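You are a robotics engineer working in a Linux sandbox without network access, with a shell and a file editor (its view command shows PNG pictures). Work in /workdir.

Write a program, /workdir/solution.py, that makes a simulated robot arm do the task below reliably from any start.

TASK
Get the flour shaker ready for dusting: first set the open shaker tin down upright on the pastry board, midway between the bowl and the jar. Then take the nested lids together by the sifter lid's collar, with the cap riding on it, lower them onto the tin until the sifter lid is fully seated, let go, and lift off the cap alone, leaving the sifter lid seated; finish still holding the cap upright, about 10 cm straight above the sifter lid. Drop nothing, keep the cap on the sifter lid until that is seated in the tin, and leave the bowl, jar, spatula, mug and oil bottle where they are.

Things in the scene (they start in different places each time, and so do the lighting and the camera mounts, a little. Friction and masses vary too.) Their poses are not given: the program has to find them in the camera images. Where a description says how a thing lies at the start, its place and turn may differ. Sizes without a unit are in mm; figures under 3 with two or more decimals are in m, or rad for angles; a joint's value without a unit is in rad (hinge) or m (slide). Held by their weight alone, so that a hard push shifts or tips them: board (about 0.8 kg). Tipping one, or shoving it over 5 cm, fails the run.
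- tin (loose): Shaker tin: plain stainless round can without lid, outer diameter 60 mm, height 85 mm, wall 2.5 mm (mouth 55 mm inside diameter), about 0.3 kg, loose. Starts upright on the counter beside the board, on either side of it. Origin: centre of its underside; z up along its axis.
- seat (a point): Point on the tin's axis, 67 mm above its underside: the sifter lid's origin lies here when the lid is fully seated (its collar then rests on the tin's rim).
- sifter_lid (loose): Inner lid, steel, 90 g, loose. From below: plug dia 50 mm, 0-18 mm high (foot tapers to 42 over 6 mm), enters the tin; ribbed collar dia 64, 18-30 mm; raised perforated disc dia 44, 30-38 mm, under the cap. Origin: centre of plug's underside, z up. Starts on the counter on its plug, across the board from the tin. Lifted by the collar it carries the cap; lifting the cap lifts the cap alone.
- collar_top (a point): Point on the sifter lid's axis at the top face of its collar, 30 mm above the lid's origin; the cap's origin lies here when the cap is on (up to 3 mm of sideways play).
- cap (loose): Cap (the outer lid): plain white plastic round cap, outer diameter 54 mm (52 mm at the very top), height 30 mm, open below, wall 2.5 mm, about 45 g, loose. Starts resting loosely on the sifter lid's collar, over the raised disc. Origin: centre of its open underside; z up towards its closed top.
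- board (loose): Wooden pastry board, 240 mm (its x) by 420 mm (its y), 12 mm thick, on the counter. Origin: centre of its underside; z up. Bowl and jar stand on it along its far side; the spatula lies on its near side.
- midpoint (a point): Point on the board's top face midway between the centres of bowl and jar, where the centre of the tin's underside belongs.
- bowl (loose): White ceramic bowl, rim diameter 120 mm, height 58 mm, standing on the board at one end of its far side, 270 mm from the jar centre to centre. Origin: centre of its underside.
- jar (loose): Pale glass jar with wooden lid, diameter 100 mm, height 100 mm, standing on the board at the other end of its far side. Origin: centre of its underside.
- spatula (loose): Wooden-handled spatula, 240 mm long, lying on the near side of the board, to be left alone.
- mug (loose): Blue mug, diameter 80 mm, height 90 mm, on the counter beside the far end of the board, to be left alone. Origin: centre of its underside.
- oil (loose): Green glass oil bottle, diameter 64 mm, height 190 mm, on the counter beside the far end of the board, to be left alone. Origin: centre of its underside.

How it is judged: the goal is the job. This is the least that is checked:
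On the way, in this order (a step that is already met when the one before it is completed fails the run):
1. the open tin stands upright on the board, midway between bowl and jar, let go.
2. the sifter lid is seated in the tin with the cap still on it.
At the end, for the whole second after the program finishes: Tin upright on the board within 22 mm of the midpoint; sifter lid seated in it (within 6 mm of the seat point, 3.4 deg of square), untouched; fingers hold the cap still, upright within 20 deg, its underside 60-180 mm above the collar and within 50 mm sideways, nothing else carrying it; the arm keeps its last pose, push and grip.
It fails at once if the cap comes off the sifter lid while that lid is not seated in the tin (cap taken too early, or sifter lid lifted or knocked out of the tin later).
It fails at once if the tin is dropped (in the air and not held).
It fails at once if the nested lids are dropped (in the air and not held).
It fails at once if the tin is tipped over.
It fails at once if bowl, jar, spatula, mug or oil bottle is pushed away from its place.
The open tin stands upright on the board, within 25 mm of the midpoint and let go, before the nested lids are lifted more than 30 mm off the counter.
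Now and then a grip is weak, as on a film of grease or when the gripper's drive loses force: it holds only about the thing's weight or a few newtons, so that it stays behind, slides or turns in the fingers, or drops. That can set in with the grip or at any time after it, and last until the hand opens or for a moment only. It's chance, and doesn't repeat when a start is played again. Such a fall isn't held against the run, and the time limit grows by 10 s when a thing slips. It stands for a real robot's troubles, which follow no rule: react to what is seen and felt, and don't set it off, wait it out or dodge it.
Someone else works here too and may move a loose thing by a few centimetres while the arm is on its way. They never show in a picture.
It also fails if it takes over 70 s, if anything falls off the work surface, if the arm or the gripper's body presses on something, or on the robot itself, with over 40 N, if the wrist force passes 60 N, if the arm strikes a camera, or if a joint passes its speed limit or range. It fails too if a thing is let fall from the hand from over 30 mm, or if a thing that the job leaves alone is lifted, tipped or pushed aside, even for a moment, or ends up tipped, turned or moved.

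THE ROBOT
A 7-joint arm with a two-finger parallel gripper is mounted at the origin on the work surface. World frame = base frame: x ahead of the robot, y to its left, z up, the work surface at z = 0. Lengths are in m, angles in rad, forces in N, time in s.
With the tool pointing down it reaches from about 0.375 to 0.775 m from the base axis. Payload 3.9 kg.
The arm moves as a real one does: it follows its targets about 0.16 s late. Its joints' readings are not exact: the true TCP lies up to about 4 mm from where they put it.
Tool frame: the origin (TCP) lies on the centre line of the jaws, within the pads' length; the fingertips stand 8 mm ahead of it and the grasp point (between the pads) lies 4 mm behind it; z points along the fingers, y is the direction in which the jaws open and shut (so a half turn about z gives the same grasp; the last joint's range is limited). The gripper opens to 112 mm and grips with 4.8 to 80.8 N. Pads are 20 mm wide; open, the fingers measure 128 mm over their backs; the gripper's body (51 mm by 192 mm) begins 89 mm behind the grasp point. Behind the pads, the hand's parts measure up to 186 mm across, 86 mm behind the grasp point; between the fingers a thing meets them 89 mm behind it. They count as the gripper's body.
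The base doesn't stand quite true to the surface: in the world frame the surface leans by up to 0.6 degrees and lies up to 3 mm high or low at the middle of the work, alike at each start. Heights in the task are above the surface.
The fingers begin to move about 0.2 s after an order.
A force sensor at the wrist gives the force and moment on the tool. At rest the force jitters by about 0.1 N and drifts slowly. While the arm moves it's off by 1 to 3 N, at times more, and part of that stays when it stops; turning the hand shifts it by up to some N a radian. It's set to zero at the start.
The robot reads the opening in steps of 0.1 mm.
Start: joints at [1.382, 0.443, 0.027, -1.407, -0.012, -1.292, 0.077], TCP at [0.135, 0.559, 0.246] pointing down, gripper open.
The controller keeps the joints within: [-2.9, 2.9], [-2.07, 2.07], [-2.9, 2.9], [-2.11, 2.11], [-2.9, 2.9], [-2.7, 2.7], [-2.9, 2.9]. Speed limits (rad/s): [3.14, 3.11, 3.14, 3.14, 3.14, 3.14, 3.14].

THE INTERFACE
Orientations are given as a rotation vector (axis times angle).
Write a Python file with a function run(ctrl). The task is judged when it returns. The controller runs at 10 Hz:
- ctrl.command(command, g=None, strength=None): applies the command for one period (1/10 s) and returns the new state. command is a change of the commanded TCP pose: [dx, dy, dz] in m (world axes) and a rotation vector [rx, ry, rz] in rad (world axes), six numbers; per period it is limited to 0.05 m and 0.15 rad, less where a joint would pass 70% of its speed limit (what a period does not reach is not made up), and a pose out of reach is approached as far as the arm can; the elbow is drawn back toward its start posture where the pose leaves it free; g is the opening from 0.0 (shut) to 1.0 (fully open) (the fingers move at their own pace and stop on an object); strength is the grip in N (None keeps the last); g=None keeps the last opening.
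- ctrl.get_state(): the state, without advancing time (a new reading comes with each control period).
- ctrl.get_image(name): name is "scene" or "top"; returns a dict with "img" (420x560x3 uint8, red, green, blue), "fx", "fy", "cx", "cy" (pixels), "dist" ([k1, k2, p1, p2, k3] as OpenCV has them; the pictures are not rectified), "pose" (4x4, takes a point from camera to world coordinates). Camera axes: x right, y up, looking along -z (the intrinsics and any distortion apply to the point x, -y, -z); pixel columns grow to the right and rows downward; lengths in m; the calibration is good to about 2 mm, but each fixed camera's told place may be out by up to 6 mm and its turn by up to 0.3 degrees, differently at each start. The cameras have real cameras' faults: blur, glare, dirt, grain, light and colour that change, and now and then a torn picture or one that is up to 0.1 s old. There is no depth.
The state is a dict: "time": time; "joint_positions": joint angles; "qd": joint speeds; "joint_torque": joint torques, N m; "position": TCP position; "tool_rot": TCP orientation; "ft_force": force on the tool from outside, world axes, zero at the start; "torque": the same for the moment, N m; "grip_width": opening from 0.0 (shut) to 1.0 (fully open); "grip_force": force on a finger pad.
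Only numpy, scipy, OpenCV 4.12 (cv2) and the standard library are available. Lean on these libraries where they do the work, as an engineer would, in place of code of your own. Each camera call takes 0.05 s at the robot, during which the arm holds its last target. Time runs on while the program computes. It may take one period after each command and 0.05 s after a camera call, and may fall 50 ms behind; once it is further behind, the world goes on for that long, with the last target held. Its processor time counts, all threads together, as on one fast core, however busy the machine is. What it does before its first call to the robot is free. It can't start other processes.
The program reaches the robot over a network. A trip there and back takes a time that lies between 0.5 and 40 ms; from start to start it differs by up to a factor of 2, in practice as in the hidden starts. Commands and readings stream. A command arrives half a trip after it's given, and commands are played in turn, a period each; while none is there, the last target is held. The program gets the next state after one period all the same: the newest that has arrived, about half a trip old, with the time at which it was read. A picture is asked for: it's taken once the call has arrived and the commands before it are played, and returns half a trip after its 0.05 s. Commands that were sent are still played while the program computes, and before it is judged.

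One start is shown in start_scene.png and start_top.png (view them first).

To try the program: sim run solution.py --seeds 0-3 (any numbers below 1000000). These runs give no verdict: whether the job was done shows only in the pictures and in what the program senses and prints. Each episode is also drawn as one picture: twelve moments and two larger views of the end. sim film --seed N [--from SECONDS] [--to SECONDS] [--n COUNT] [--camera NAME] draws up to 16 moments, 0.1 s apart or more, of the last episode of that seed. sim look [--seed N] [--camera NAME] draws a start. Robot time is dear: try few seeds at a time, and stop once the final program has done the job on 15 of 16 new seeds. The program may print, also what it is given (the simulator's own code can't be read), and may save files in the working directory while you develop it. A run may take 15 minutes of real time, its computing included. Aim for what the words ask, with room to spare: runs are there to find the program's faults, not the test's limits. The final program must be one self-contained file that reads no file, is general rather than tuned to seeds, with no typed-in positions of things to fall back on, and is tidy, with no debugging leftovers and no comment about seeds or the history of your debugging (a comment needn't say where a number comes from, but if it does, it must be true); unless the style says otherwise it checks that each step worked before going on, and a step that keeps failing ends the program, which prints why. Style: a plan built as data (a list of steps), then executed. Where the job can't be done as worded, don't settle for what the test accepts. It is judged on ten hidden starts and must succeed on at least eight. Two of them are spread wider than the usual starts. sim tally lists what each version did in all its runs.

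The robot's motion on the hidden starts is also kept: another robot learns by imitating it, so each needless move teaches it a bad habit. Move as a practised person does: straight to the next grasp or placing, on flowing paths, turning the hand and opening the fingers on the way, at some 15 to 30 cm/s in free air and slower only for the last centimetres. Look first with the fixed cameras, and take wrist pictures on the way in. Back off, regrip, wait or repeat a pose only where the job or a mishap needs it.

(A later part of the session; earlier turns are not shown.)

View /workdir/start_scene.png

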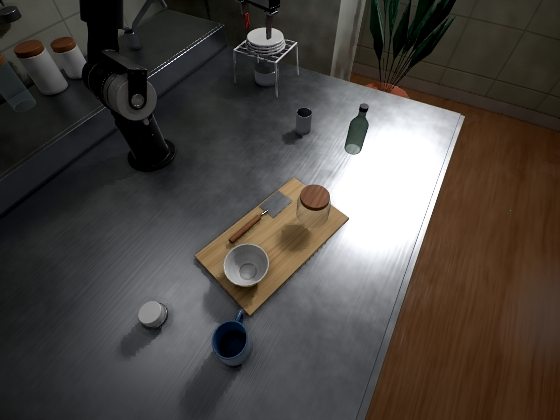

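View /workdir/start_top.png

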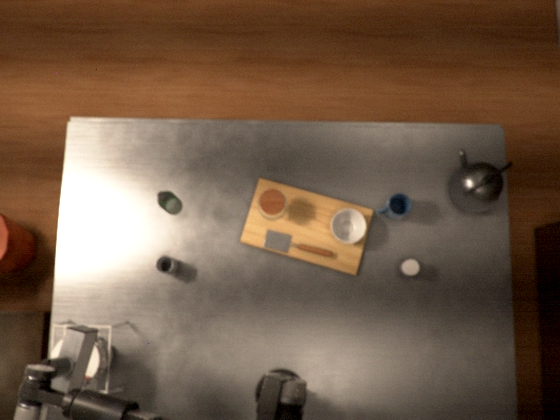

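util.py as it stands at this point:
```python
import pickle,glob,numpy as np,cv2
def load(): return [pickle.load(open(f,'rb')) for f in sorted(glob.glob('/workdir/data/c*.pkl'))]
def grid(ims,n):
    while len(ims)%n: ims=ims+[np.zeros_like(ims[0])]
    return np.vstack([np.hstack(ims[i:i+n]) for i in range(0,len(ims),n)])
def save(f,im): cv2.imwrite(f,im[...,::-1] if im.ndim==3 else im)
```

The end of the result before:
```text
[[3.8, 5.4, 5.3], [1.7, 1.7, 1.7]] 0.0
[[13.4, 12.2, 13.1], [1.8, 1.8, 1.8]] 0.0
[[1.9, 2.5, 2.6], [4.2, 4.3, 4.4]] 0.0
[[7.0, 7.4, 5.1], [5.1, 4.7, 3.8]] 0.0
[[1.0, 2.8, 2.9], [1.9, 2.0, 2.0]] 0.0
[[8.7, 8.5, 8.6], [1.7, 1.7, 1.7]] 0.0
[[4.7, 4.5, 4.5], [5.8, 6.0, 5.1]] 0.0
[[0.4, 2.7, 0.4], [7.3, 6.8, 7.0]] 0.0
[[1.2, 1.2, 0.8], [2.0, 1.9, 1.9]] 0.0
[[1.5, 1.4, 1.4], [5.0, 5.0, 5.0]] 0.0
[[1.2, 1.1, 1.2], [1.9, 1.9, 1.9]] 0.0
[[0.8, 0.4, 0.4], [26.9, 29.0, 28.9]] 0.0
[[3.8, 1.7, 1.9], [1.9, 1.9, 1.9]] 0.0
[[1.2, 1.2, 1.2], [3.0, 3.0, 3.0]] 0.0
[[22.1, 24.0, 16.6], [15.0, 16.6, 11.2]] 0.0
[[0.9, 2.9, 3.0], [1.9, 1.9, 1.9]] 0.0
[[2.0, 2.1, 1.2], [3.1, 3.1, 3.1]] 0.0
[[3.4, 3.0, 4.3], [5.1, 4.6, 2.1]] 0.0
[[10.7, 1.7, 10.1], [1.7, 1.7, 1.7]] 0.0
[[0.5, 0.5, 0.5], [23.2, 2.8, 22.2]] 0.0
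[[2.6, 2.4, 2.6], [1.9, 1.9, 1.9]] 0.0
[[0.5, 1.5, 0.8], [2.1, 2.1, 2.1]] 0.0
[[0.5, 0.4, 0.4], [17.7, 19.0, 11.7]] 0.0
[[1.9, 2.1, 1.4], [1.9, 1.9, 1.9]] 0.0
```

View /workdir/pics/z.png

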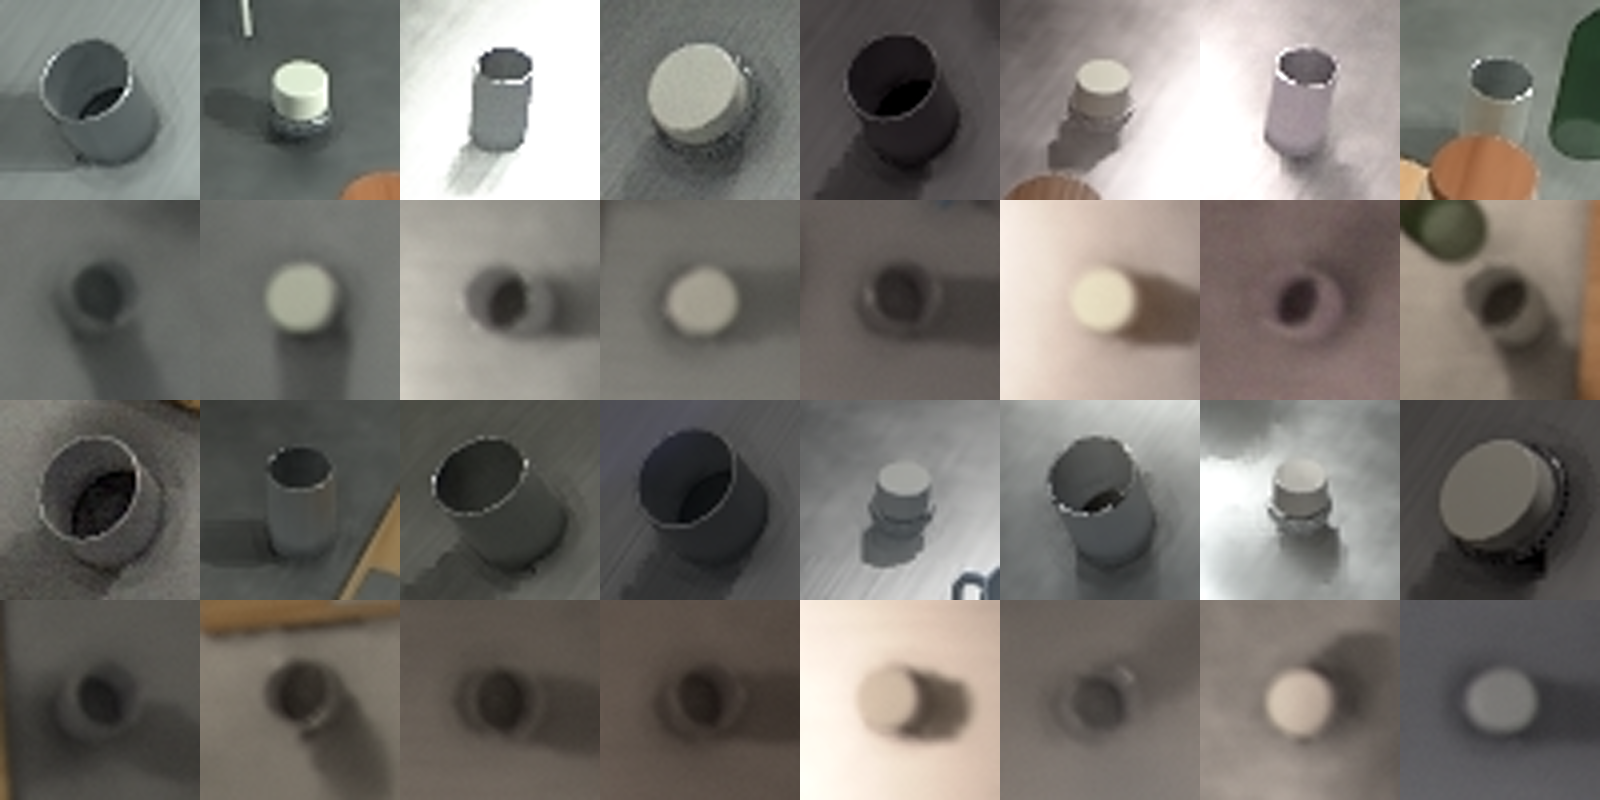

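```bash
cd /workdir; cat > vis.py <<'E'
import cv2
import numpy as np
from scipy import ndimage

cv2.setNumThreads(1)

# Round things as stacks of cone sections: (bottom radius, bottom z, top radius, top z).
SHAPES = {
    "tin": [(0.030, 0.0, 0.030, 0.085)],
    "lids": [(0.025, 0.004, 0.025, 0.018), (0.032, 0.018, 0.032, 0.030), (0.027, 0.030, 0.0265, 0.060)],
    "bowl": [(0.056, 0.050, 0.060, 0.058)],
    "jar": [(0.049, 0.088, 0.049, 0.100)],
    "mug": [(0.040, 0.0, 0.040, 0.090)],
    "oil": [(0.032, 0.0, 0.032, 0.120), (0.013, 0.150, 0.013, 0.190)],
}
MOUTHS = {"tin": 0.0275, "bowl": 0.057, "mug": 0.036}
BOARD_THICKNESS = 0.012
BOWL_TO_JAR = 0.270
SEARCH_AREA = np.array([[0.22, -0.58], [0.90, 0.58]])


def unit(angle):
    return np.stack([np.cos(angle), np.sin(angle)], -1)


def sample(image, pixels):
    """Bilinear samples of an image at an (n, m, 2) array of pixels."""
    return cv2.remap(image, pixels.astype(np.float32), None, cv2.INTER_LINEAR)


def edge_field(image, blur):
    """Contrast-normalised edge strength, its direction stored as a doubled angle."""
    smooth = cv2.GaussianBlur(image, (0, 0), blur)
    gx, gy = cv2.Scharr(smooth, -1, 1, 0), cv2.Scharr(smooth, -1, 0, 1)
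    add = np.ones((1, 3), np.float32)
    xx, yy, xy = (cv2.transform(p, add) for p in (gx * gx, gy * gy, gx * gy))
    energy = xx + yy
    floor = 4.0 * np.median(energy[::4, ::4]) + 1000.0
    scale = cv2.sqrt((energy + floor) * (cv2.GaussianBlur(energy, (0, 0), 2.5) + floor))
    return cv2.merge([(xx - yy) / scale, 2 * xy / scale])


def outline(name, base, eye):
    """Points and tangents of the edges that a thing standing at `base` shows to `eye`."""
    sight = eye - base
    bearing = np.arctan2(sight[1], sight[0])
    around = bearing + np.linspace(0, 2 * np.pi, 40, endpoint=False)
    radial = np.c_[unit(around), np.zeros(40)]
    tangent = np.c_[unit(around + np.pi / 2), np.zeros(40)]
    up = np.array([0.0, 0.0, 1.0])
    points, tangents = [], []
    for r0, z0, r1, z1 in SHAPES[name]:
        points += [r0 * radial + z0 * up, r1 * radial + z1 * up]
        tangents += [tangent, tangent]
        reach = np.hypot(*sight[:2])
        count = int((z1 - z0) * reach / np.linalg.norm(sight) / 0.004)
        share = (np.arange(count)[:, None] + 0.5) / max(count, 1)
        for side in (-1, 1):
            out = np.r_[unit(bearing + side * np.arccos(min(1.0, r1 / reach))), 0.0]
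            slant = (r1 - r0) * out + (z1 - z0) * up
            points.append(r0 * out + z0 * up + share * slant)
            tangents.append(np.tile(slant / np.linalg.norm(slant), (count, 1)))
    if name in MOUTHS:
        points.append(MOUTHS[name] * radial + SHAPES[name][-1][3] * up)
        tangents.append(tangent)
    points, tangents = np.vstack(points), np.vstack(tangents)
    rays = (sight - points) / (sight - points)[:, 2:]
    seen = np.ones(len(points), bool)
    for r0, z0, r1, z1 in SHAPES[name]:
        rise = np.linspace(z0 + 0.002, z1, 12)[:, None] - points[:, 2]
        spread = np.linalg.norm(points[:, :2] + rise[..., None] * rays[:, :2], axis=-1)
        seen &= ~((rise > 1e-4) & (spread < np.linspace(r0, r1, 12)[:, None] - 2e-4)).any(0)
    return base + points[seen], tangents[seen]


class View:
    """One camera's picture with its calibration."""

    def __init__(self, shots, blur):
        shot = shots[0]
        self.image = np.median([s["img"] for s in shots], 0).astype(np.float32) if len(shots) > 1 else shot["img"].astype(np.float32)
        self.blur = blur
        self.K = np.array([[shot["fx"], 0, shot["cx"]], [0, shot["fy"], shot["cy"]], [0, 0, 1.0]])
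        self.dist = np.asarray(shot["dist"], float)
        pose = np.asarray(shot["pose"], float)
        self.eye = pose[:3, 3]
        self.R = np.diag([1.0, -1.0, -1.0]) @ pose[:3, :3].T
        self.edges = edge_field(self.image, blur)

    def project(self, points):
        local = (np.reshape(points, (-1, 3)) - self.eye) @ self.R.T
        pixels = cv2.projectPoints(local, np.zeros(3), np.zeros(3), self.K, self.dist)[0]
        return pixels.reshape(np.shape(points)[:-1] + (2,))

    def circles(self, radius, z, count):
        """Centres of the most circle-like places of this radius in the plane at height z."""
        cell = 0.003
        low, high = SEARCH_AREA
        to_camera = self.R @ np.c_[[cell, 0, 0], [0, cell, 0], np.r_[low, z] - self.eye]
        size = tuple(int(n) for n in (high - low) / cell)
        maps = cv2.initUndistortRectifyMap(self.K, self.dist, np.linalg.inv(to_camera), np.eye(3), size, cv2.CV_32FC1)
        field = edge_field(cv2.remap(self.image, *maps, cv2.INTER_LINEAR, borderMode=cv2.BORDER_REPLICATE), self.blur)
        half = int(radius / cell) + 3
        y, x = np.mgrid[-half:half + 1, -half:half + 1]
        ring = np.exp(-0.5 * (np.hypot(x, y) - radius / cell) ** 2)
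        kernels = np.moveaxis(unit(2 * np.arctan2(y, x)), -1, 0) * ring
        score = sum(cv2.filter2D(f, -1, k) for f, k in zip(cv2.split(field), kernels))
        rows, cols = np.nonzero(score == cv2.dilate(score, np.ones((7, 7))))
        best = np.argsort(-score[rows, cols])[:count]
        return low + cell * np.c_[cols[best], rows[best]]

    def match(self, name, xy, z, span, step):
        """The best place within `span` of xy for the thing's outline, and how well it fits there."""
        points, tangents = outline(name, np.r_[xy, z], self.eye)
        nudge = 1e-3
        pixels, along, by_x, by_y = self.project(np.stack([points, points + nudge * tangents, points + [nudge, 0, 0], points + [0, nudge, 0]]))
        along = along - pixels
        normals = -unit(2 * np.arctan2(along[:, 1], along[:, 0])).astype(np.float32)
        ticks = np.arange(-round(span / step), round(span / step) + 1) * step
        shifts = np.stack(np.meshgrid(ticks, ticks), -1).reshape(-1, 2)
        flow = np.stack([by_x - pixels, by_y - pixels]).reshape(2, -1) / nudge
        moved = pixels + (shifts @ flow).reshape(len(shifts), -1, 2)
        score = sample(self.edges, moved).reshape(len(shifts), -1) @ normals.ravel() / len(points)
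        best = np.argmax(score)
        return xy + shifts[best], float(score[best])

    def fit(self, name, xy, z, span):
        xy, _ = self.match(name, xy, z, span, 0.002)
        return self.match(name, xy, z, 0.002, 0.0004)

    def colour(self, xy, z, radii):
        """Median colour over level rings about xy."""
        rings = xy + np.array(radii)[:, None, None] * unit(np.linspace(0, 2 * np.pi, 16, endpoint=False))
        pixels = self.project(np.dstack([rings, np.full(rings.shape[:2], z)]))
        return np.median(sample(self.image, pixels).reshape(-1, 3), 0) + 2.0
E
cat > t1.py <<'E'
from util import *; from vis import *; import time
D=load(); ims=[]
col=dict(tin=(255,0,0),lids=(0,255,0),bowl=(255,0,255),jar=(0,255,255),mug=(255,255,0),oil=(255,128,0))
for i,d in enumerate(D):
    t=time.process_time()
    S,T=View(d['scene'][:3],0.7),View(d['top'][:3],1.0)
    im=S.image.astype(np.uint8).copy()
    out=[]
    for n in SHAPES:
        z=0.012 if n in('bowl','jar') else 0
        r,h=SHAPES[n][-1][2:] if n!='oil' else (0.032,0.0)
        C=np.vstack([S.circles(r,h+z,8),T.circles(r,h+z,8)])
        R=[]
        for c in C:
            p,s=S.match(n,c,z,0.016,0.002); q,u=T.match(n,p,z,0.016,0.002)
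            R.append((s+u,s,u,p,q))
        R.sort(key=lambda r:-r[0]); b=R[0]; b2=[r for r in R if np.linalg.norm(r[3]-b[3])>0.03][0]
        p,s=S.fit(n,b[3],z,.004); q,u=T.fit(n,b[4],z,.004)
        out.append(f"{n} {s:.2f},{u:.2f}|{b2[1]:.2f},{b2[2]:.2f} d=({(q-p)[0]*1e3:.0f},{(q-p)[1]*1e3:.0f})")
        for u in S.project(outline(n,np.r_[p,z],S.eye)[0]): 
            cv2.circle(im,tuple(np.round(u).astype(int)),0,col[n])
    print(i,'%.2f'%(time.process_time()-t),' '.join(out)); ims.append(im[70:,100:430])
save('pics/z.png',grid(ims,6))
E
OMP_NUM_THREADS=1 python3 t1.py
```

View /workdir/pics/z.png

```text
0 0.35 tin 0.72,0.94|0.93,0.72 d=(-3,14) lids 0.81,1.05|0.63,0.94 d=(-7,18) bowl 1.27,1.15|0.61,0.75 d=(-10,11) jar 0.65,0.96|0.83,0.35 d=(-20,7) mug 0.92,0.98|0.55,0.84 d=(-7,9) oil 1.10,0.79|0.48,0.27 d=(-8,10)
1 0.34 tin 1.18,0.97|0.62,1.11 d=(1,-3) lids 0.82,1.06|0.76,0.85 d=(1,-2) bowl 1.22,1.10|0.44,0.68 d=(-3,2) jar 0.66,0.81|0.74,0.62 d=(11,-3) mug 0.65,0.93|0.46,0.74 d=(-2,-1) oil 0.68,0.83|0.34,0.47 d=(1,-6)
2 0.33 tin 1.04,0.86|0.97,0.90 d=(8,-1) lids 0.95,1.06|0.70,0.84 d=(7,-3) bowl 1.29,1.09|0.39,0.77 d=(8,-2) jar 0.91,0.75|0.60,0.85 d=(-20,4) mug 1.05,0.87|0.52,0.74 d=(8,-4) oil 0.63,0.81|0.47,0.45 d=(7,-4)
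3 0.32 tin 1.20,0.92|0.79,1.16 d=(4,1) lids 0.96,1.20|0.53,0.87 d=(2,2) bowl 1.27,1.14|0.40,0.73 d=(-2,0) jar 0.73,0.91|0.80,0.51 d=(-10,2) mug 1.11,0.86|0.49,0.71 d=(-1,1) oil 0.70,0.80|0.51,0.53 d=(0,-3)
4 0.33 tin 0.97,0.75|0.70,0.84 d=(-2,-8) lids 0.76,0.67|0.51,0.89 d=(8,-8) bowl 1.18,1.15|0.23,0.70 d=(-4,-4) jar 0.59,0.94|0.96,0.51 d=(-8,-3) mug 0.99,0.84|0.54,0.83 d=(2,-10) oil 0.63,0.82|0.45,0.43 d=(-1,-4)
5 0.34 tin 1.19,0.77|0.71,0.93 d=(-0,4) lids 0.86,1.01|0.63,0.90 d=(5,6) bowl 1.13,1.16|0.43,0.72 d=(-1,-5) jar 0.82,0.76|0.63,0.67 d=(-22,22) mug 0.95,0.90|0.52,0.76 d=(0,-2) oil 1.05,0.78|0.49,0.51 d=(1,0)
6 0.34 tin 0.75,1.01|0.90,0.70 d=(-18,8) lids 0.88,0.98|0.75,0.83 d=(1,-2) bowl 0.73,1.16|0.51,0.65 d=(-0,-4) jar 0.68,0.75|0.58,0.71 d=(-17,14) mug 0.96,0.97|0.59,0.72 d=(5,-6) oil 1.07,0.85|0.19,0.45 d=(1,-2)
7 0.33 tin 1.18,0.75|0.67,0.81 d=(-12,9) lids 0.85,1.02|0.77,0.76 d=(-9,-3) bowl 1.12,1.00|0.51,0.66 d=(-11,3) jar 0.72,0.81|1.16,0.26 d=(-0,-2) mug 1.02,0.94|0.57,0.91 d=(-6,-4) oil 0.81,0.81|0.48,0.47 d=(-8,3)
8 0.33 tin 1.20,0.86|0.75,1.14 d=(0,-1) lids 0.88,1.17|0.56,0.90 d=(6,-6) bowl 1.19,1.12|0.18,0.74 d=(2,-4) jar 0.90,0.66|0.51,0.80 d=(-23,12) mug 1.02,0.92|0.53,0.68 d=(6,-6) oil 0.93,0.84|0.42,0.45 d=(-1,-4)
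9 0.33 tin 1.19,0.89|0.72,1.13 d=(10,-2) lids 0.89,1.11|0.67,0.92 d=(9,-2) bowl 1.24,1.17|0.51,0.67 d=(10,-3) jar 0.99,0.77|0.76,0.79 d=(-18,22) mug 1.01,0.90|0.50,0.80 d=(8,-2) oil 1.14,0.84|0.50,0.54 d=(9,-4)
10 0.34 tin 1.05,0.92|0.42,1.15 d=(-8,1) lids 0.86,1.16|0.80,0.75 d=(-6,1) bowl 1.27,1.15|0.60,0.60 d=(-11,3) jar 0.61,0.60|0.87,0.29 d=(-10,8) mug 1.05,0.76|0.55,0.72 d=(-6,2) oil 0.74,0.77|0.49,0.40 d=(-10,-3)
11 0.32 tin 1.15,0.72|0.74,0.87 d=(-4,9) lids 0.91,1.08|0.69,0.88 d=(-5,5) bowl 1.20,1.18|0.48,0.61 d=(-8,6) jar 0.67,0.82|1.00,0.28 d=(-3,5) mug 1.18,1.09|0.58,0.83 d=(-4,8) oil 1.06,0.84|0.20,0.55 d=(-5,5)
12 0.33 tin 0.84,1.09|0.70,0.94 d=(-20,19) lids 0.91,1.11|0.71,0.85 d=(0,6) bowl 1.25,1.11|0.45,0.78 d=(-4,14) jar 0.60,0.92|0.86,0.34 d=(-7,22) mug 1.04,0.89|0.54,0.70 d=(-0,9) oil 1.06,0.79|0.56,0.35 d=(-4,15)
13 0.34 tin 0.98,0.93|0.79,1.06 d=(10,14) lids 0.91,1.11|0.74,0.94 d=(14,5) bowl 1.31,1.09|0.52,0.50 d=(9,7) jar 0.75,0.68|0.73,0.52 d=(9,19) mug 1.00,0.88|0.64,0.58 d=(12,6) oil 1.10,0.79|0.50,0.44 d=(10,10)
14 0.33 tin 0.68,0.86|0.76,0.68 d=(1,3) lids 0.70,0.86|0.69,0.65 d=(-4,7) bowl 1.23,1.17|0.48,0.63 d=(3,-1) jar 0.69,0.87|0.83,0.55 d=(-4,-2) mug 1.25,1.00|0.52,0.78 d=(4,-3) oil 0.86,0.76|0.26,0.42 d=(3,2)
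15 0.33 tin 0.72,1.10|0.78,0.92 d=(-12,17) lids 0.91,1.07|0.69,0.92 d=(3,-2) bowl 1.18,1.14|0.23,0.80 d=(-3,2) jar 0.74,0.67|0.55,0.59 d=(10,12) mug 0.95,0.92|0.54,0.76 d=(2,1) oil 1.05,0.84|0.41,0.55 d=(-4,3)
16 0.33 tin 0.81,0.85|0.70,0.90 d=(-8,-7) lids 0.86,0.97|0.65,0.87 d=(-8,-14) bowl 1.27,1.15|0.49,0.50 d=(-10,-12) jar 0.66,0.73|0.78,0.48 d=(1,-4) mug 0.77,0.99|0.59,0.61 d=(-6,-6) oil 1.03,0.83|0.27,0.46 d=(-10,-9)
17 0.32 tin 1.24,0.79|0.68,1.03 d=(-16,-4) lids 0.97,1.15|0.70,0.81 d=(-10,2) bowl 1.06,1.07|0.57,0.67 d=(-14,6) jar 0.75,0.80|0.95,0.40 d=(-2,3) mug 1.15,0.93|0.57,0.70 d=(-9,7) oil 0.99,0.87|0.37,0.52 d=(-11,3)
18 0.33 tin 1.05,0.93|0.80,0.97 d=(-4,2) lids 0.94,1.06|0.71,0.92 d=(-4,-1) bowl 1.28,1.18|0.46,0.51 d=(-8,-4) jar 0.61,0.65|0.51,0.64 d=(-17,10) mug 1.17,1.01|0.59,0.69 d=(-4,-0) oil 1.06,0.85|0.25,0.47 d=(-4,1)
19 0.32 tin 1.16,0.92|0.78,0.91 d=(-5,3) lids 0.91,0.99|0.73,0.75 d=(1,-8) bowl 1.14,1.10|0.92,0.21 d=(-3,-5) jar 0.75,0.73|0.96,0.48 d=(9,-3) mug 1.07,0.80|0.52,0.82 d=(0,-7) oil 0.97,0.80|0.46,0.52 d=(-4,-2)
20 0.32 tin 0.84,0.96|0.74,0.94 d=(5,20) lids 0.72,0.90|0.53,0.95 d=(-0,14) bowl 1.29,1.15|1.01,0.21 d=(7,3) jar 1.09,0.50|0.55,0.64 d=(-22,-22) mug 1.18,1.05|0.58,0.68 d=(8,6) oil 1.02,0.83|0.21,0.55 d=(9,6)
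21 0.32 tin 1.03,0.78|0.73,0.91 d=(8,5) lids 0.75,0.89|0.71,0.91 d=(-8,17) bowl 1.08,1.14|0.66,0.41 d=(12,2) jar 0.87,0.49|0.54,0.64 d=(-23,-9) mug 1.15,1.00|0.58,0.70 d=(11,6) oil 0.98,0.82|0.26,0.72 d=(10,6)
22 0.32 tin 0.80,0.88|0.69,0.91 d=(-17,-18) lids 0.76,0.89|0.61,0.91 d=(-7,5) bowl 0.97,1.10|0.46,0.58 d=(0,0) jar 0.69,0.83|0.87,0.50 d=(3,-3) mug 1.09,0.89|0.50,0.71 d=(4,-5) oil 1.10,0.82|0.50,0.39 d=(2,1)
23 0.31 tin 1.20,0.87|0.69,0.99 d=(3,4) lids 0.86,0.99|0.86,0.78 d=(2,-3) bowl 1.24,1.14|0.36,0.63 d=(1,1) jar 0.61,0.69|0.64,0.65 d=(13,0) mug 1.16,0.98|0.54,0.68 d=(5,-4) oil 0.92,0.87|0.36,0.50 d=(2,-2)
```

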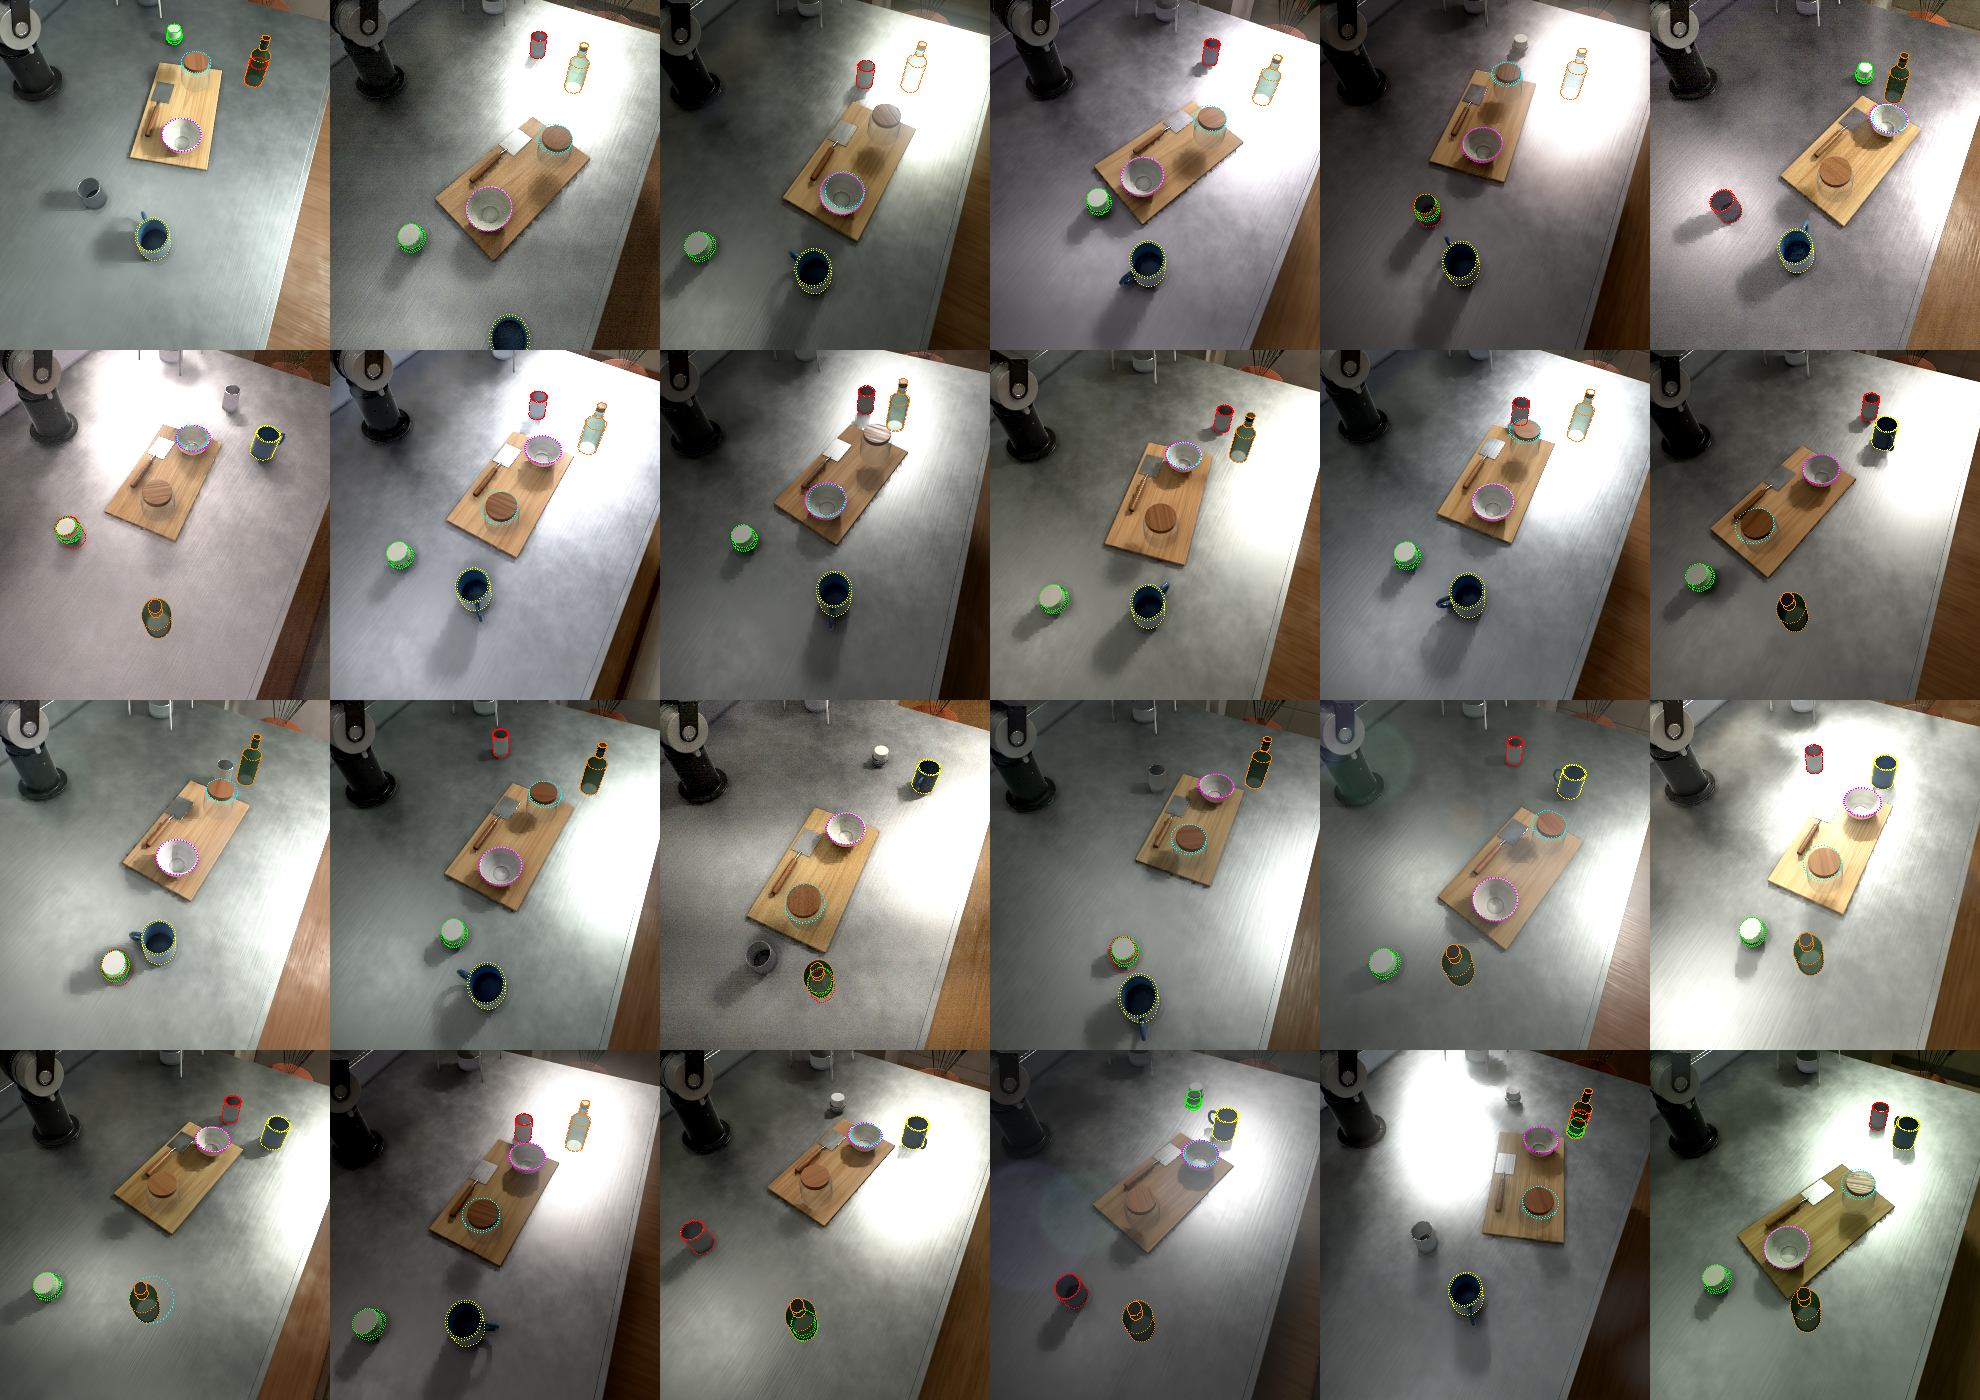

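```bash
cd /workdir; cat > t2.py <<'E'
from util import *; from vis import *; import vis
D=load()
V=[(View(d['scene'][:3],0.7),View(d['top'][:3],1.0)) for d in D]
B=[]
for S,T in V:
    p=max((S.match('bowl',c,.012,.01,.002) for c in S.circles(.06,.07,5)),key=lambda r:r[1])[0]
    p=S.fit('bowl',p,.012,.004)[0]; q=T.fit('bowl',p,.012,.02)[0]; B.append((p,q))
for r in(.038,.04,.041,.042,.043,.044):
  for th in(.008,.012,.016):
    SHAPES['jar']=[(r,.1-th,r,.1)]
    o=[]
    for (S,T),(p,q) in zip(V,B):
        C=[c for c in S.circles(r,.112,12) if abs(np.linalg.norm(c-p)-.27)<.03]
        if not C: continue
        a,s=max((S.fit('jar',c,.012,.01) for c in C),key=lambda r:r[1]); b,u=T.fit('jar',a+q-p,.012,.008)
        o.append((s,u,np.linalg.norm(a-p),np.linalg.norm(b-q),*(b-a-q+p)))
    o=np.array(o);print(r,th,len(o),o.mean(0).round(4),o.std(0).round(4))
ims=[]
for i in(0,5,7,13,14,19):
    S,T=V[i]; p=B[i][0]; u=S.project(np.r_[p,.07][None])[0]
    a=[c for c in S.circles(.042,.112,12) if abs(np.linalg.norm(c-p)-.27)<.03][0]; v=S.project(np.r_[a,.07][None])[0]
    for x,y in(u.astype(int),v.astype(int)): ims.append(cv2.resize(S.image[y-30:y+30,x-30:x+30].astype(np.uint8),None,fx=4,fy=4,interpolation=2))
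save('pics/z.png',grid(ims,6))
E
OMP_NUM_THREADS=1 python3 t2.py
```

View /workdir/pics/z.png

```text
0.038 0.008 24 [ 0.8341  0.9407  0.2694  0.266  -0.0047  0.0049] [0.0888 0.1402 0.0107 0.0081 0.0039 0.0054]
0.038 0.012 24 [ 0.8065  0.9429  0.2691  0.2661 -0.0046  0.0036] [0.0794 0.1415 0.0092 0.008  0.0036 0.0054]
0.038 0.016 24 [ 0.8322  0.9306  0.2683  0.2662 -0.0038  0.0033] [0.0752 0.1409 0.008  0.0079 0.0038 0.0045]
0.04 0.008 24 [ 0.9327  1.0772  0.2692  0.267  -0.0023  0.0032] [0.0741 0.1527 0.0078 0.0038 0.0032 0.0062]
0.04 0.012 24 [ 0.9377  1.1023  0.2686  0.2674 -0.0015  0.0026] [0.0874 0.1404 0.0045 0.0042 0.0022 0.0035]
0.04 0.016 24 [ 1.0360e+00  1.1142e+00  2.6970e-01  2.6830e-01 -1.0000e-03  1.7000e-03] [0.1028 0.1385 0.002  0.0026 0.0019 0.0032]
0.041 0.008 24 [ 0.9759  1.1589  0.2696  0.2681 -0.0019  0.0032] [0.0981 0.1488 0.0059 0.0019 0.0026 0.0059]
0.041 0.012 24 [ 1.0631e+00  1.1717e+00  2.6940e-01  2.6850e-01 -7.0000e-04  2.1000e-03] [0.1162 0.1464 0.0021 0.0024 0.0018 0.0031]
0.041 0.016 24 [1.1557e+00 1.1709e+00 2.6970e-01 2.6860e-01 2.0000e-04 1.1000e-03] [0.122  0.1468 0.0021 0.0025 0.0018 0.003 ]
0.042 0.008 24 [ 1.0607  1.1998  0.2695  0.2685 -0.0014  0.0041] [0.1395 0.1483 0.0047 0.0023 0.0019 0.0047]
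0.042 0.012 24 [1.1518e+00 1.1996e+00 2.6950e-01 2.6870e-01 1.0000e-04 1.6000e-03] [0.1475 0.1498 0.002  0.0024 0.0019 0.003 ]
0.042 0.016 24 [1.2031e+00 1.1947e+00 2.6980e-01 2.6880e-01 9.0000e-04 5.0000e-04] [0.1463 0.1487 0.0024 0.0024 0.0019 0.003 ]
0.043 0.008 24 [ 1.1378e+00  1.1954e+00  2.6920e-01  2.6880e-01 -8.0000e-04  4.0000e-03] [0.1894 0.1484 0.004  0.0024 0.0018 0.004 ]
0.043 0.012 24 [1.1579e+00 1.1907e+00 2.6980e-01 2.6900e-01 8.0000e-04 1.3000e-03] [0.1651 0.1485 0.0019 0.0024 0.002  0.0029]
0.043 0.016 24 [1.1571 1.1808 0.2698 0.2691 0.0017 0.    ] [0.1516 0.1461 0.0025 0.0024 0.0018 0.0028]
0.044 0.008 24 [ 1.1536e+00  1.1553e+00  2.6880e-01  2.6910e-01 -1.0000e-04  4.0000e-03] [0.2098 0.147  0.0037 0.0024 0.002  0.0038]
0.044 0.012 24 [1.0869 1.1468 0.2699 0.2692 0.0012 0.0014] [0.1721 0.1457 0.0017 0.0024 0.0021 0.0027]
0.044 0.016 24 [ 1.0312e+00  1.1330e+00  2.7030e-01  2.6930e-01  2.3000e-03 -1.0000e-04] [0.1342 0.1424 0.0024 0.0025 0.0019 0.0028]
```

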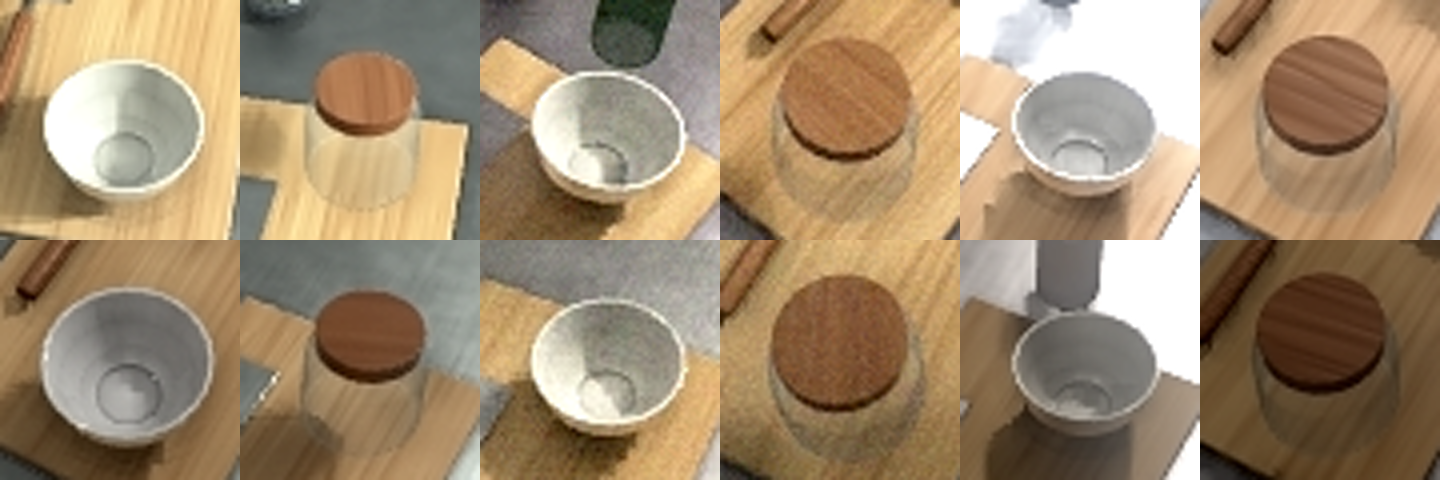

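```bash
cd /workdir; sed -i 's/"jar": \[.*/"jar": [(0.042, 0.085, 0.042, 0.100)],/' vis.py; cat > t3.py <<'E'
from util import *; from vis import *; import time,sys
D=load(); ims=[]
col=dict(tin=(255,0,0),lids=(0,255,0),bowl=(255,0,255),jar=(0,255,255),mug=(255,255,0),oil=(255,128,0))
RAD=dict(tin=.03,lids=.032,bowl=.06,jar=.05,mug=.04,oil=.032)
for i,d in enumerate(D):
    t=time.process_time()
    S,T=View(d['scene'][:3],0.7),View(d['top'][:3],1.0)
    im=S.image.astype(np.uint8).copy()
    out=[];F={};off=[]
    for n in ('bowl','jar','mug','oil','tin','lids'):
        z=0.012 if n in('bowl','jar') else 0
        r,h=SHAPES[n][-1][2:] if n!='oil' else (0.032,0.0)
        o=np.median(off,0) if off else np.zeros(2)
        C=np.vstack([S.circles(r,h+z,12),T.circles(r,h+z,12)-o])
        C=[c for c in C if all(np.linalg.norm(c-F[k])>RAD[k]+RAD[n]-.01 for k in F if k!='tin')]
        R=[]
        for c in C:
            p,s=S.match(n,c,z,0.012,0.002); q,u=T.match(n,p+o,z,0.008 if off else .024,0.002)
            a=0
            if n in('tin','lids'):
                a=np.log(T.colour(p+o,.04 if n=='tin' else .06,[.004,.01]).sum()/T.colour(p+o,.03,[.04,.05]).sum())
            R.append((s+u+(-1 if n=='tin' else 1)*np.clip(a,-.4,.4),s,u,p,q,a))
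        R.sort(key=lambda r:-r[0]); b=R[0]; b2=[r for r in R if np.linalg.norm(r[3]-b[3])>0.03][0]
        p,s=S.fit(n,b[3],z,.004); q,u=T.fit(n,b[4],z,.004); F[n]=p; off.append(q-p)
        out.append(f"{n} {b[0]:.2f}|{b2[0]:.2f} " + (f"[{s:.2f},{u:.2f},{b[5]:.2f}|{b2[1]:.2f},{b2[2]:.2f},{b2[5]:.2f}] {p.round(2)}" if n in('tin','lids') else ''))
        for u in S.project(outline(n,np.r_[p,z],S.eye)[0]): 
            cv2.circle(im,tuple(np.round(u).astype(int)),0,col[n])
    print(i,'%.2f'%(time.process_time()-t),' '.join(out),((F['jar']+F['bowl'])/2).round(2)); ims.append(im[70:,100:430])
save('pics/z.png',grid(ims,6))
E
OMP_NUM_THREADS=1 python3 t3.py
```

```text
0 0.33 bowl 2.40|1.36  jar 2.44|1.43  mug 1.90|0.93  oil 1.88|0.64  tin 2.05|1.03 [0.94,0.72,-0.69|0.75,0.11,-0.17] [ 0.44 -0.29] lids 2.25|0.81 [0.81,1.05,0.43|0.56,0.65,-0.74] [0.35 0.41] [0.55 0.1 ]
1 0.33 bowl 2.28|1.13  jar 2.53|1.27  mug 1.56|0.85  oil 1.49|0.69  tin 2.54|1.15 [1.18,0.97,-1.18|0.53,1.02,0.41] [0.44 0.44] lids 2.26|1.02 [0.82,1.06,0.42|0.69,0.74,-1.17] [ 0.48 -0.4 ] [ 0.66 -0.12]
2 0.33 bowl 2.37|1.18  jar 2.55|1.56  mug 1.88|0.98  oil 1.44|0.64  tin 2.30|1.14 [1.04,0.86,-1.34|0.42,0.39,-0.33] [0.52 0.31] lids 2.40|1.15 [0.95,1.06,0.55|0.24,0.53,0.39] [ 0.39 -0.42] [ 0.66 -0.02]
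3 0.33 bowl 2.41|1.19  jar 2.54|1.43  mug 1.97|0.96  oil 1.49|0.73  tin 2.50|1.27 [1.20,0.92,-0.87|0.20,0.67,-0.45] [0.44 0.45] lids 2.55|0.91 [0.96,1.20,0.86|0.21,0.52,0.18] [ 0.48 -0.28] [ 0.58 -0.04]
4 0.34 bowl 2.33|1.14  jar 2.45|1.52  mug 1.81|0.99  oil 1.42|0.58  tin 2.11|1.09 [0.97,0.75,-0.68|0.09,0.60,-0.41] [ 0.5 -0.3] lids 1.38|1.02 [0.61,0.65,0.22|0.75,0.67,-0.68] [0.43 0.44] [0.51 0.07]
5 0.35 bowl 2.28|1.16  jar 2.29|1.27  mug 1.81|1.06  oil 1.83|0.66  tin 2.35|1.20 [1.19,0.77,-0.74|0.19,0.61,-0.41] [ 0.43 -0.33] lids 2.27|1.05 [0.86,1.01,0.45|0.26,0.50,0.29] [0.54 0.32] [0.68 0.  ]
6 0.34 bowl 1.87|1.16  jar 2.20|1.37  mug 1.92|1.31  oil 1.91|0.40  tin 1.98|0.88 [1.09,0.50,-0.86|0.53,0.71,0.36] [0.5  0.46] lids 2.17|0.70 [0.88,0.98,0.34|0.39,0.22,0.09] [ 0.35 -0.3 ] [0.51 0.04]
7 0.35 bowl 2.11|1.25  jar 2.72|1.56  mug 1.95|0.97  oil 1.60|0.68  tin 2.32|1.06 [1.18,0.76,-1.20|0.59,0.85,0.38] [0.45 0.34] lids 2.22|1.05 [0.85,1.02,0.37|0.77,0.51,-0.23] [ 0.41 -0.35] [0.58 0.01]
8 0.34 bowl 2.30|0.91  jar 2.23|1.40  mug 1.93|1.08  oil 1.75|0.58  tin 2.45|1.19 [1.19,0.86,-1.53|0.74,0.85,0.60] [0.5  0.38] lids 2.43|0.98 [0.88,1.17,0.58|0.80,0.22,-0.04] [ 0.39 -0.27] [0.58 0.04]
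9 0.36 bowl 2.39|1.51  jar 2.66|1.33  mug 1.89|1.06  oil 1.97|0.72  tin 2.48|1.43 [1.19,0.89,-1.39|0.32,0.71,-0.49] [0.58 0.41] lids 2.38|0.85 [0.89,1.11,0.46|0.50,0.75,-1.38] [ 0.43 -0.4 ] [0.56 0.02]
10 0.35 bowl 2.40|1.25  jar 2.22|1.32  mug 1.81|0.97  oil 1.50|0.59  tin 2.36|1.16 [1.05,0.92,-1.18|0.56,1.00,0.59] [0.48 0.32] lids 2.42|0.95 [0.86,1.16,0.61|0.56,0.80,-0.81] [ 0.47 -0.32] [0.58 0.05]
11 0.33 bowl 2.36|1.09  jar 2.55|1.23  mug 2.26|1.21  oil 1.89|0.60  tin 2.26|1.29 [1.15,0.72,-0.47|0.35,0.60,-0.33] [0.55 0.4 ] lids 2.38|0.92 [0.91,1.08,0.47|0.51,0.69,-0.28] [ 0.38 -0.39] [ 0.49 -0.1 ]
12 0.33 bowl 2.35|1.25  jar 2.37|1.41  mug 1.92|1.06  oil 1.84|0.54  tin 1.91|1.31 [0.62,0.90,-1.25|0.73,0.99,0.78] [0.57 0.34] lids 2.40|0.78 [0.91,1.10,0.83|0.47,0.22,0.09] [ 0.61 -0.38] [0.61 0.06]
13 0.34 bowl 2.38|1.05  jar 2.43|1.53  mug 1.87|1.10  oil 1.89|0.64  tin 2.31|1.20 [0.98,0.93,-1.11|0.33,0.47,-0.40] [0.32 0.38] lids 2.39|1.00 [0.91,1.11,0.48|0.24,0.46,0.30] [ 0.55 -0.31] [0.58 0.02]
14 0.31 bowl 2.38|1.33  jar 2.61|1.16  mug 2.24|1.24  oil 1.58|0.66  tin 1.84|1.42 [0.77,0.68,-0.59|0.83,0.30,-0.29] [ 0.54 -0.39] lids 1.37|0.87 [0.70,0.57,0.12|0.67,0.61,-0.56] [0.52 0.42] [ 0.57 -0.1 ]
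15 0.34 bowl 2.32|1.15  jar 2.44|1.43  mug 1.84|1.02  oil 1.88|0.60  tin 2.07|1.24 [0.81,0.87,-0.81|0.17,0.67,-0.46] [0.4  0.23] lids 2.37|1.41 [0.91,1.07,0.47|0.48,0.64,0.29] [ 0.6  -0.33] [0.61 0.13]
16 0.33 bowl 2.42|1.04  jar 2.21|1.06  mug 1.75|1.17  oil 1.83|0.50  tin 2.04|0.99 [0.81,0.85,-1.18|0.45,0.90,0.35] [0.43 0.41] lids 2.21|0.88 [0.86,0.97,0.39|0.21,0.40,0.27] [ 0.48 -0.43] [ 0.67 -0.04]
17 0.33 bowl 2.12|1.30  jar 2.57|1.16  mug 2.08|1.18  oil 1.86|0.72  tin 2.38|1.30 [1.24,0.79,-0.72|0.30,0.60,-0.41] [0.36 0.28] lids 2.51|1.13 [0.97,1.15,0.65|0.76,0.30,0.06] [ 0.51 -0.35] [0.6  0.01]
18 0.33 bowl 2.46|0.97  jar 1.90|1.28  mug 2.17|1.28  oil 1.87|0.60  tin 2.38|1.07 [1.05,0.93,-1.27|0.34,0.33,-0.40] [0.53 0.4 ] lids 2.40|0.84 [0.94,1.06,0.47|0.18,0.52,0.14] [ 0.41 -0.44] [0.54 0.07]
19 0.33 bowl 2.23|1.31  jar 2.58|1.45  mug 1.85|1.08  oil 1.76|0.61  tin 2.48|1.11 [1.16,0.92,-1.23|0.20,0.58,-0.33] [0.52 0.28] lids 2.28|0.90 [0.91,0.99,0.47|0.58,0.72,-0.68] [ 0.43 -0.46] [0.57 0.01]
20 0.35 bowl 2.42|1.22  jar 1.92|1.16  mug 2.22|1.24  oil 1.82|0.71  tin 2.14|1.32 [0.84,0.96,-0.70|0.86,0.06,-0.51] [ 0.3  -0.33] lids 1.44|1.08 [0.73,0.58,0.12|0.39,0.41,0.28] [0.34 0.38] [0.51 0.1 ]
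21 0.35 bowl 2.21|1.08  jar 1.74|1.12  mug 2.16|1.27  oil 1.76|0.73  tin 2.20|1.67 [1.03,0.78,-0.69|0.84,0.42,-0.83] [ 0.5  -0.37] lids 1.05|1.01 [0.70,0.77,-0.71|0.68,0.46,-0.14] [ 0.49 -0.37] [0.58 0.03]
22 0.33 bowl 2.07|1.14  jar 2.60|1.53  mug 1.96|0.97  oil 1.92|0.59  tin 1.99|0.89 [0.89,0.70,-0.42|0.38,0.84,0.33] [ 0.47 -0.25] lids 1.88|1.08 [0.62,0.91,0.36|0.63,0.53,-0.08] [0.41 0.42] [0.66 0.1 ]
23 0.35 bowl 2.35|1.03  jar 2.21|1.41  mug 2.14|1.15  oil 1.77|0.81  tin 2.46|1.65 [1.20,0.87,-0.86|0.67,0.58,-0.45] [0.56 0.4 ] lids 2.07|1.23 [0.86,0.99,0.23|0.86,0.78,-0.44] [ 0.44 -0.37] [ 0.6 -0.1]
```

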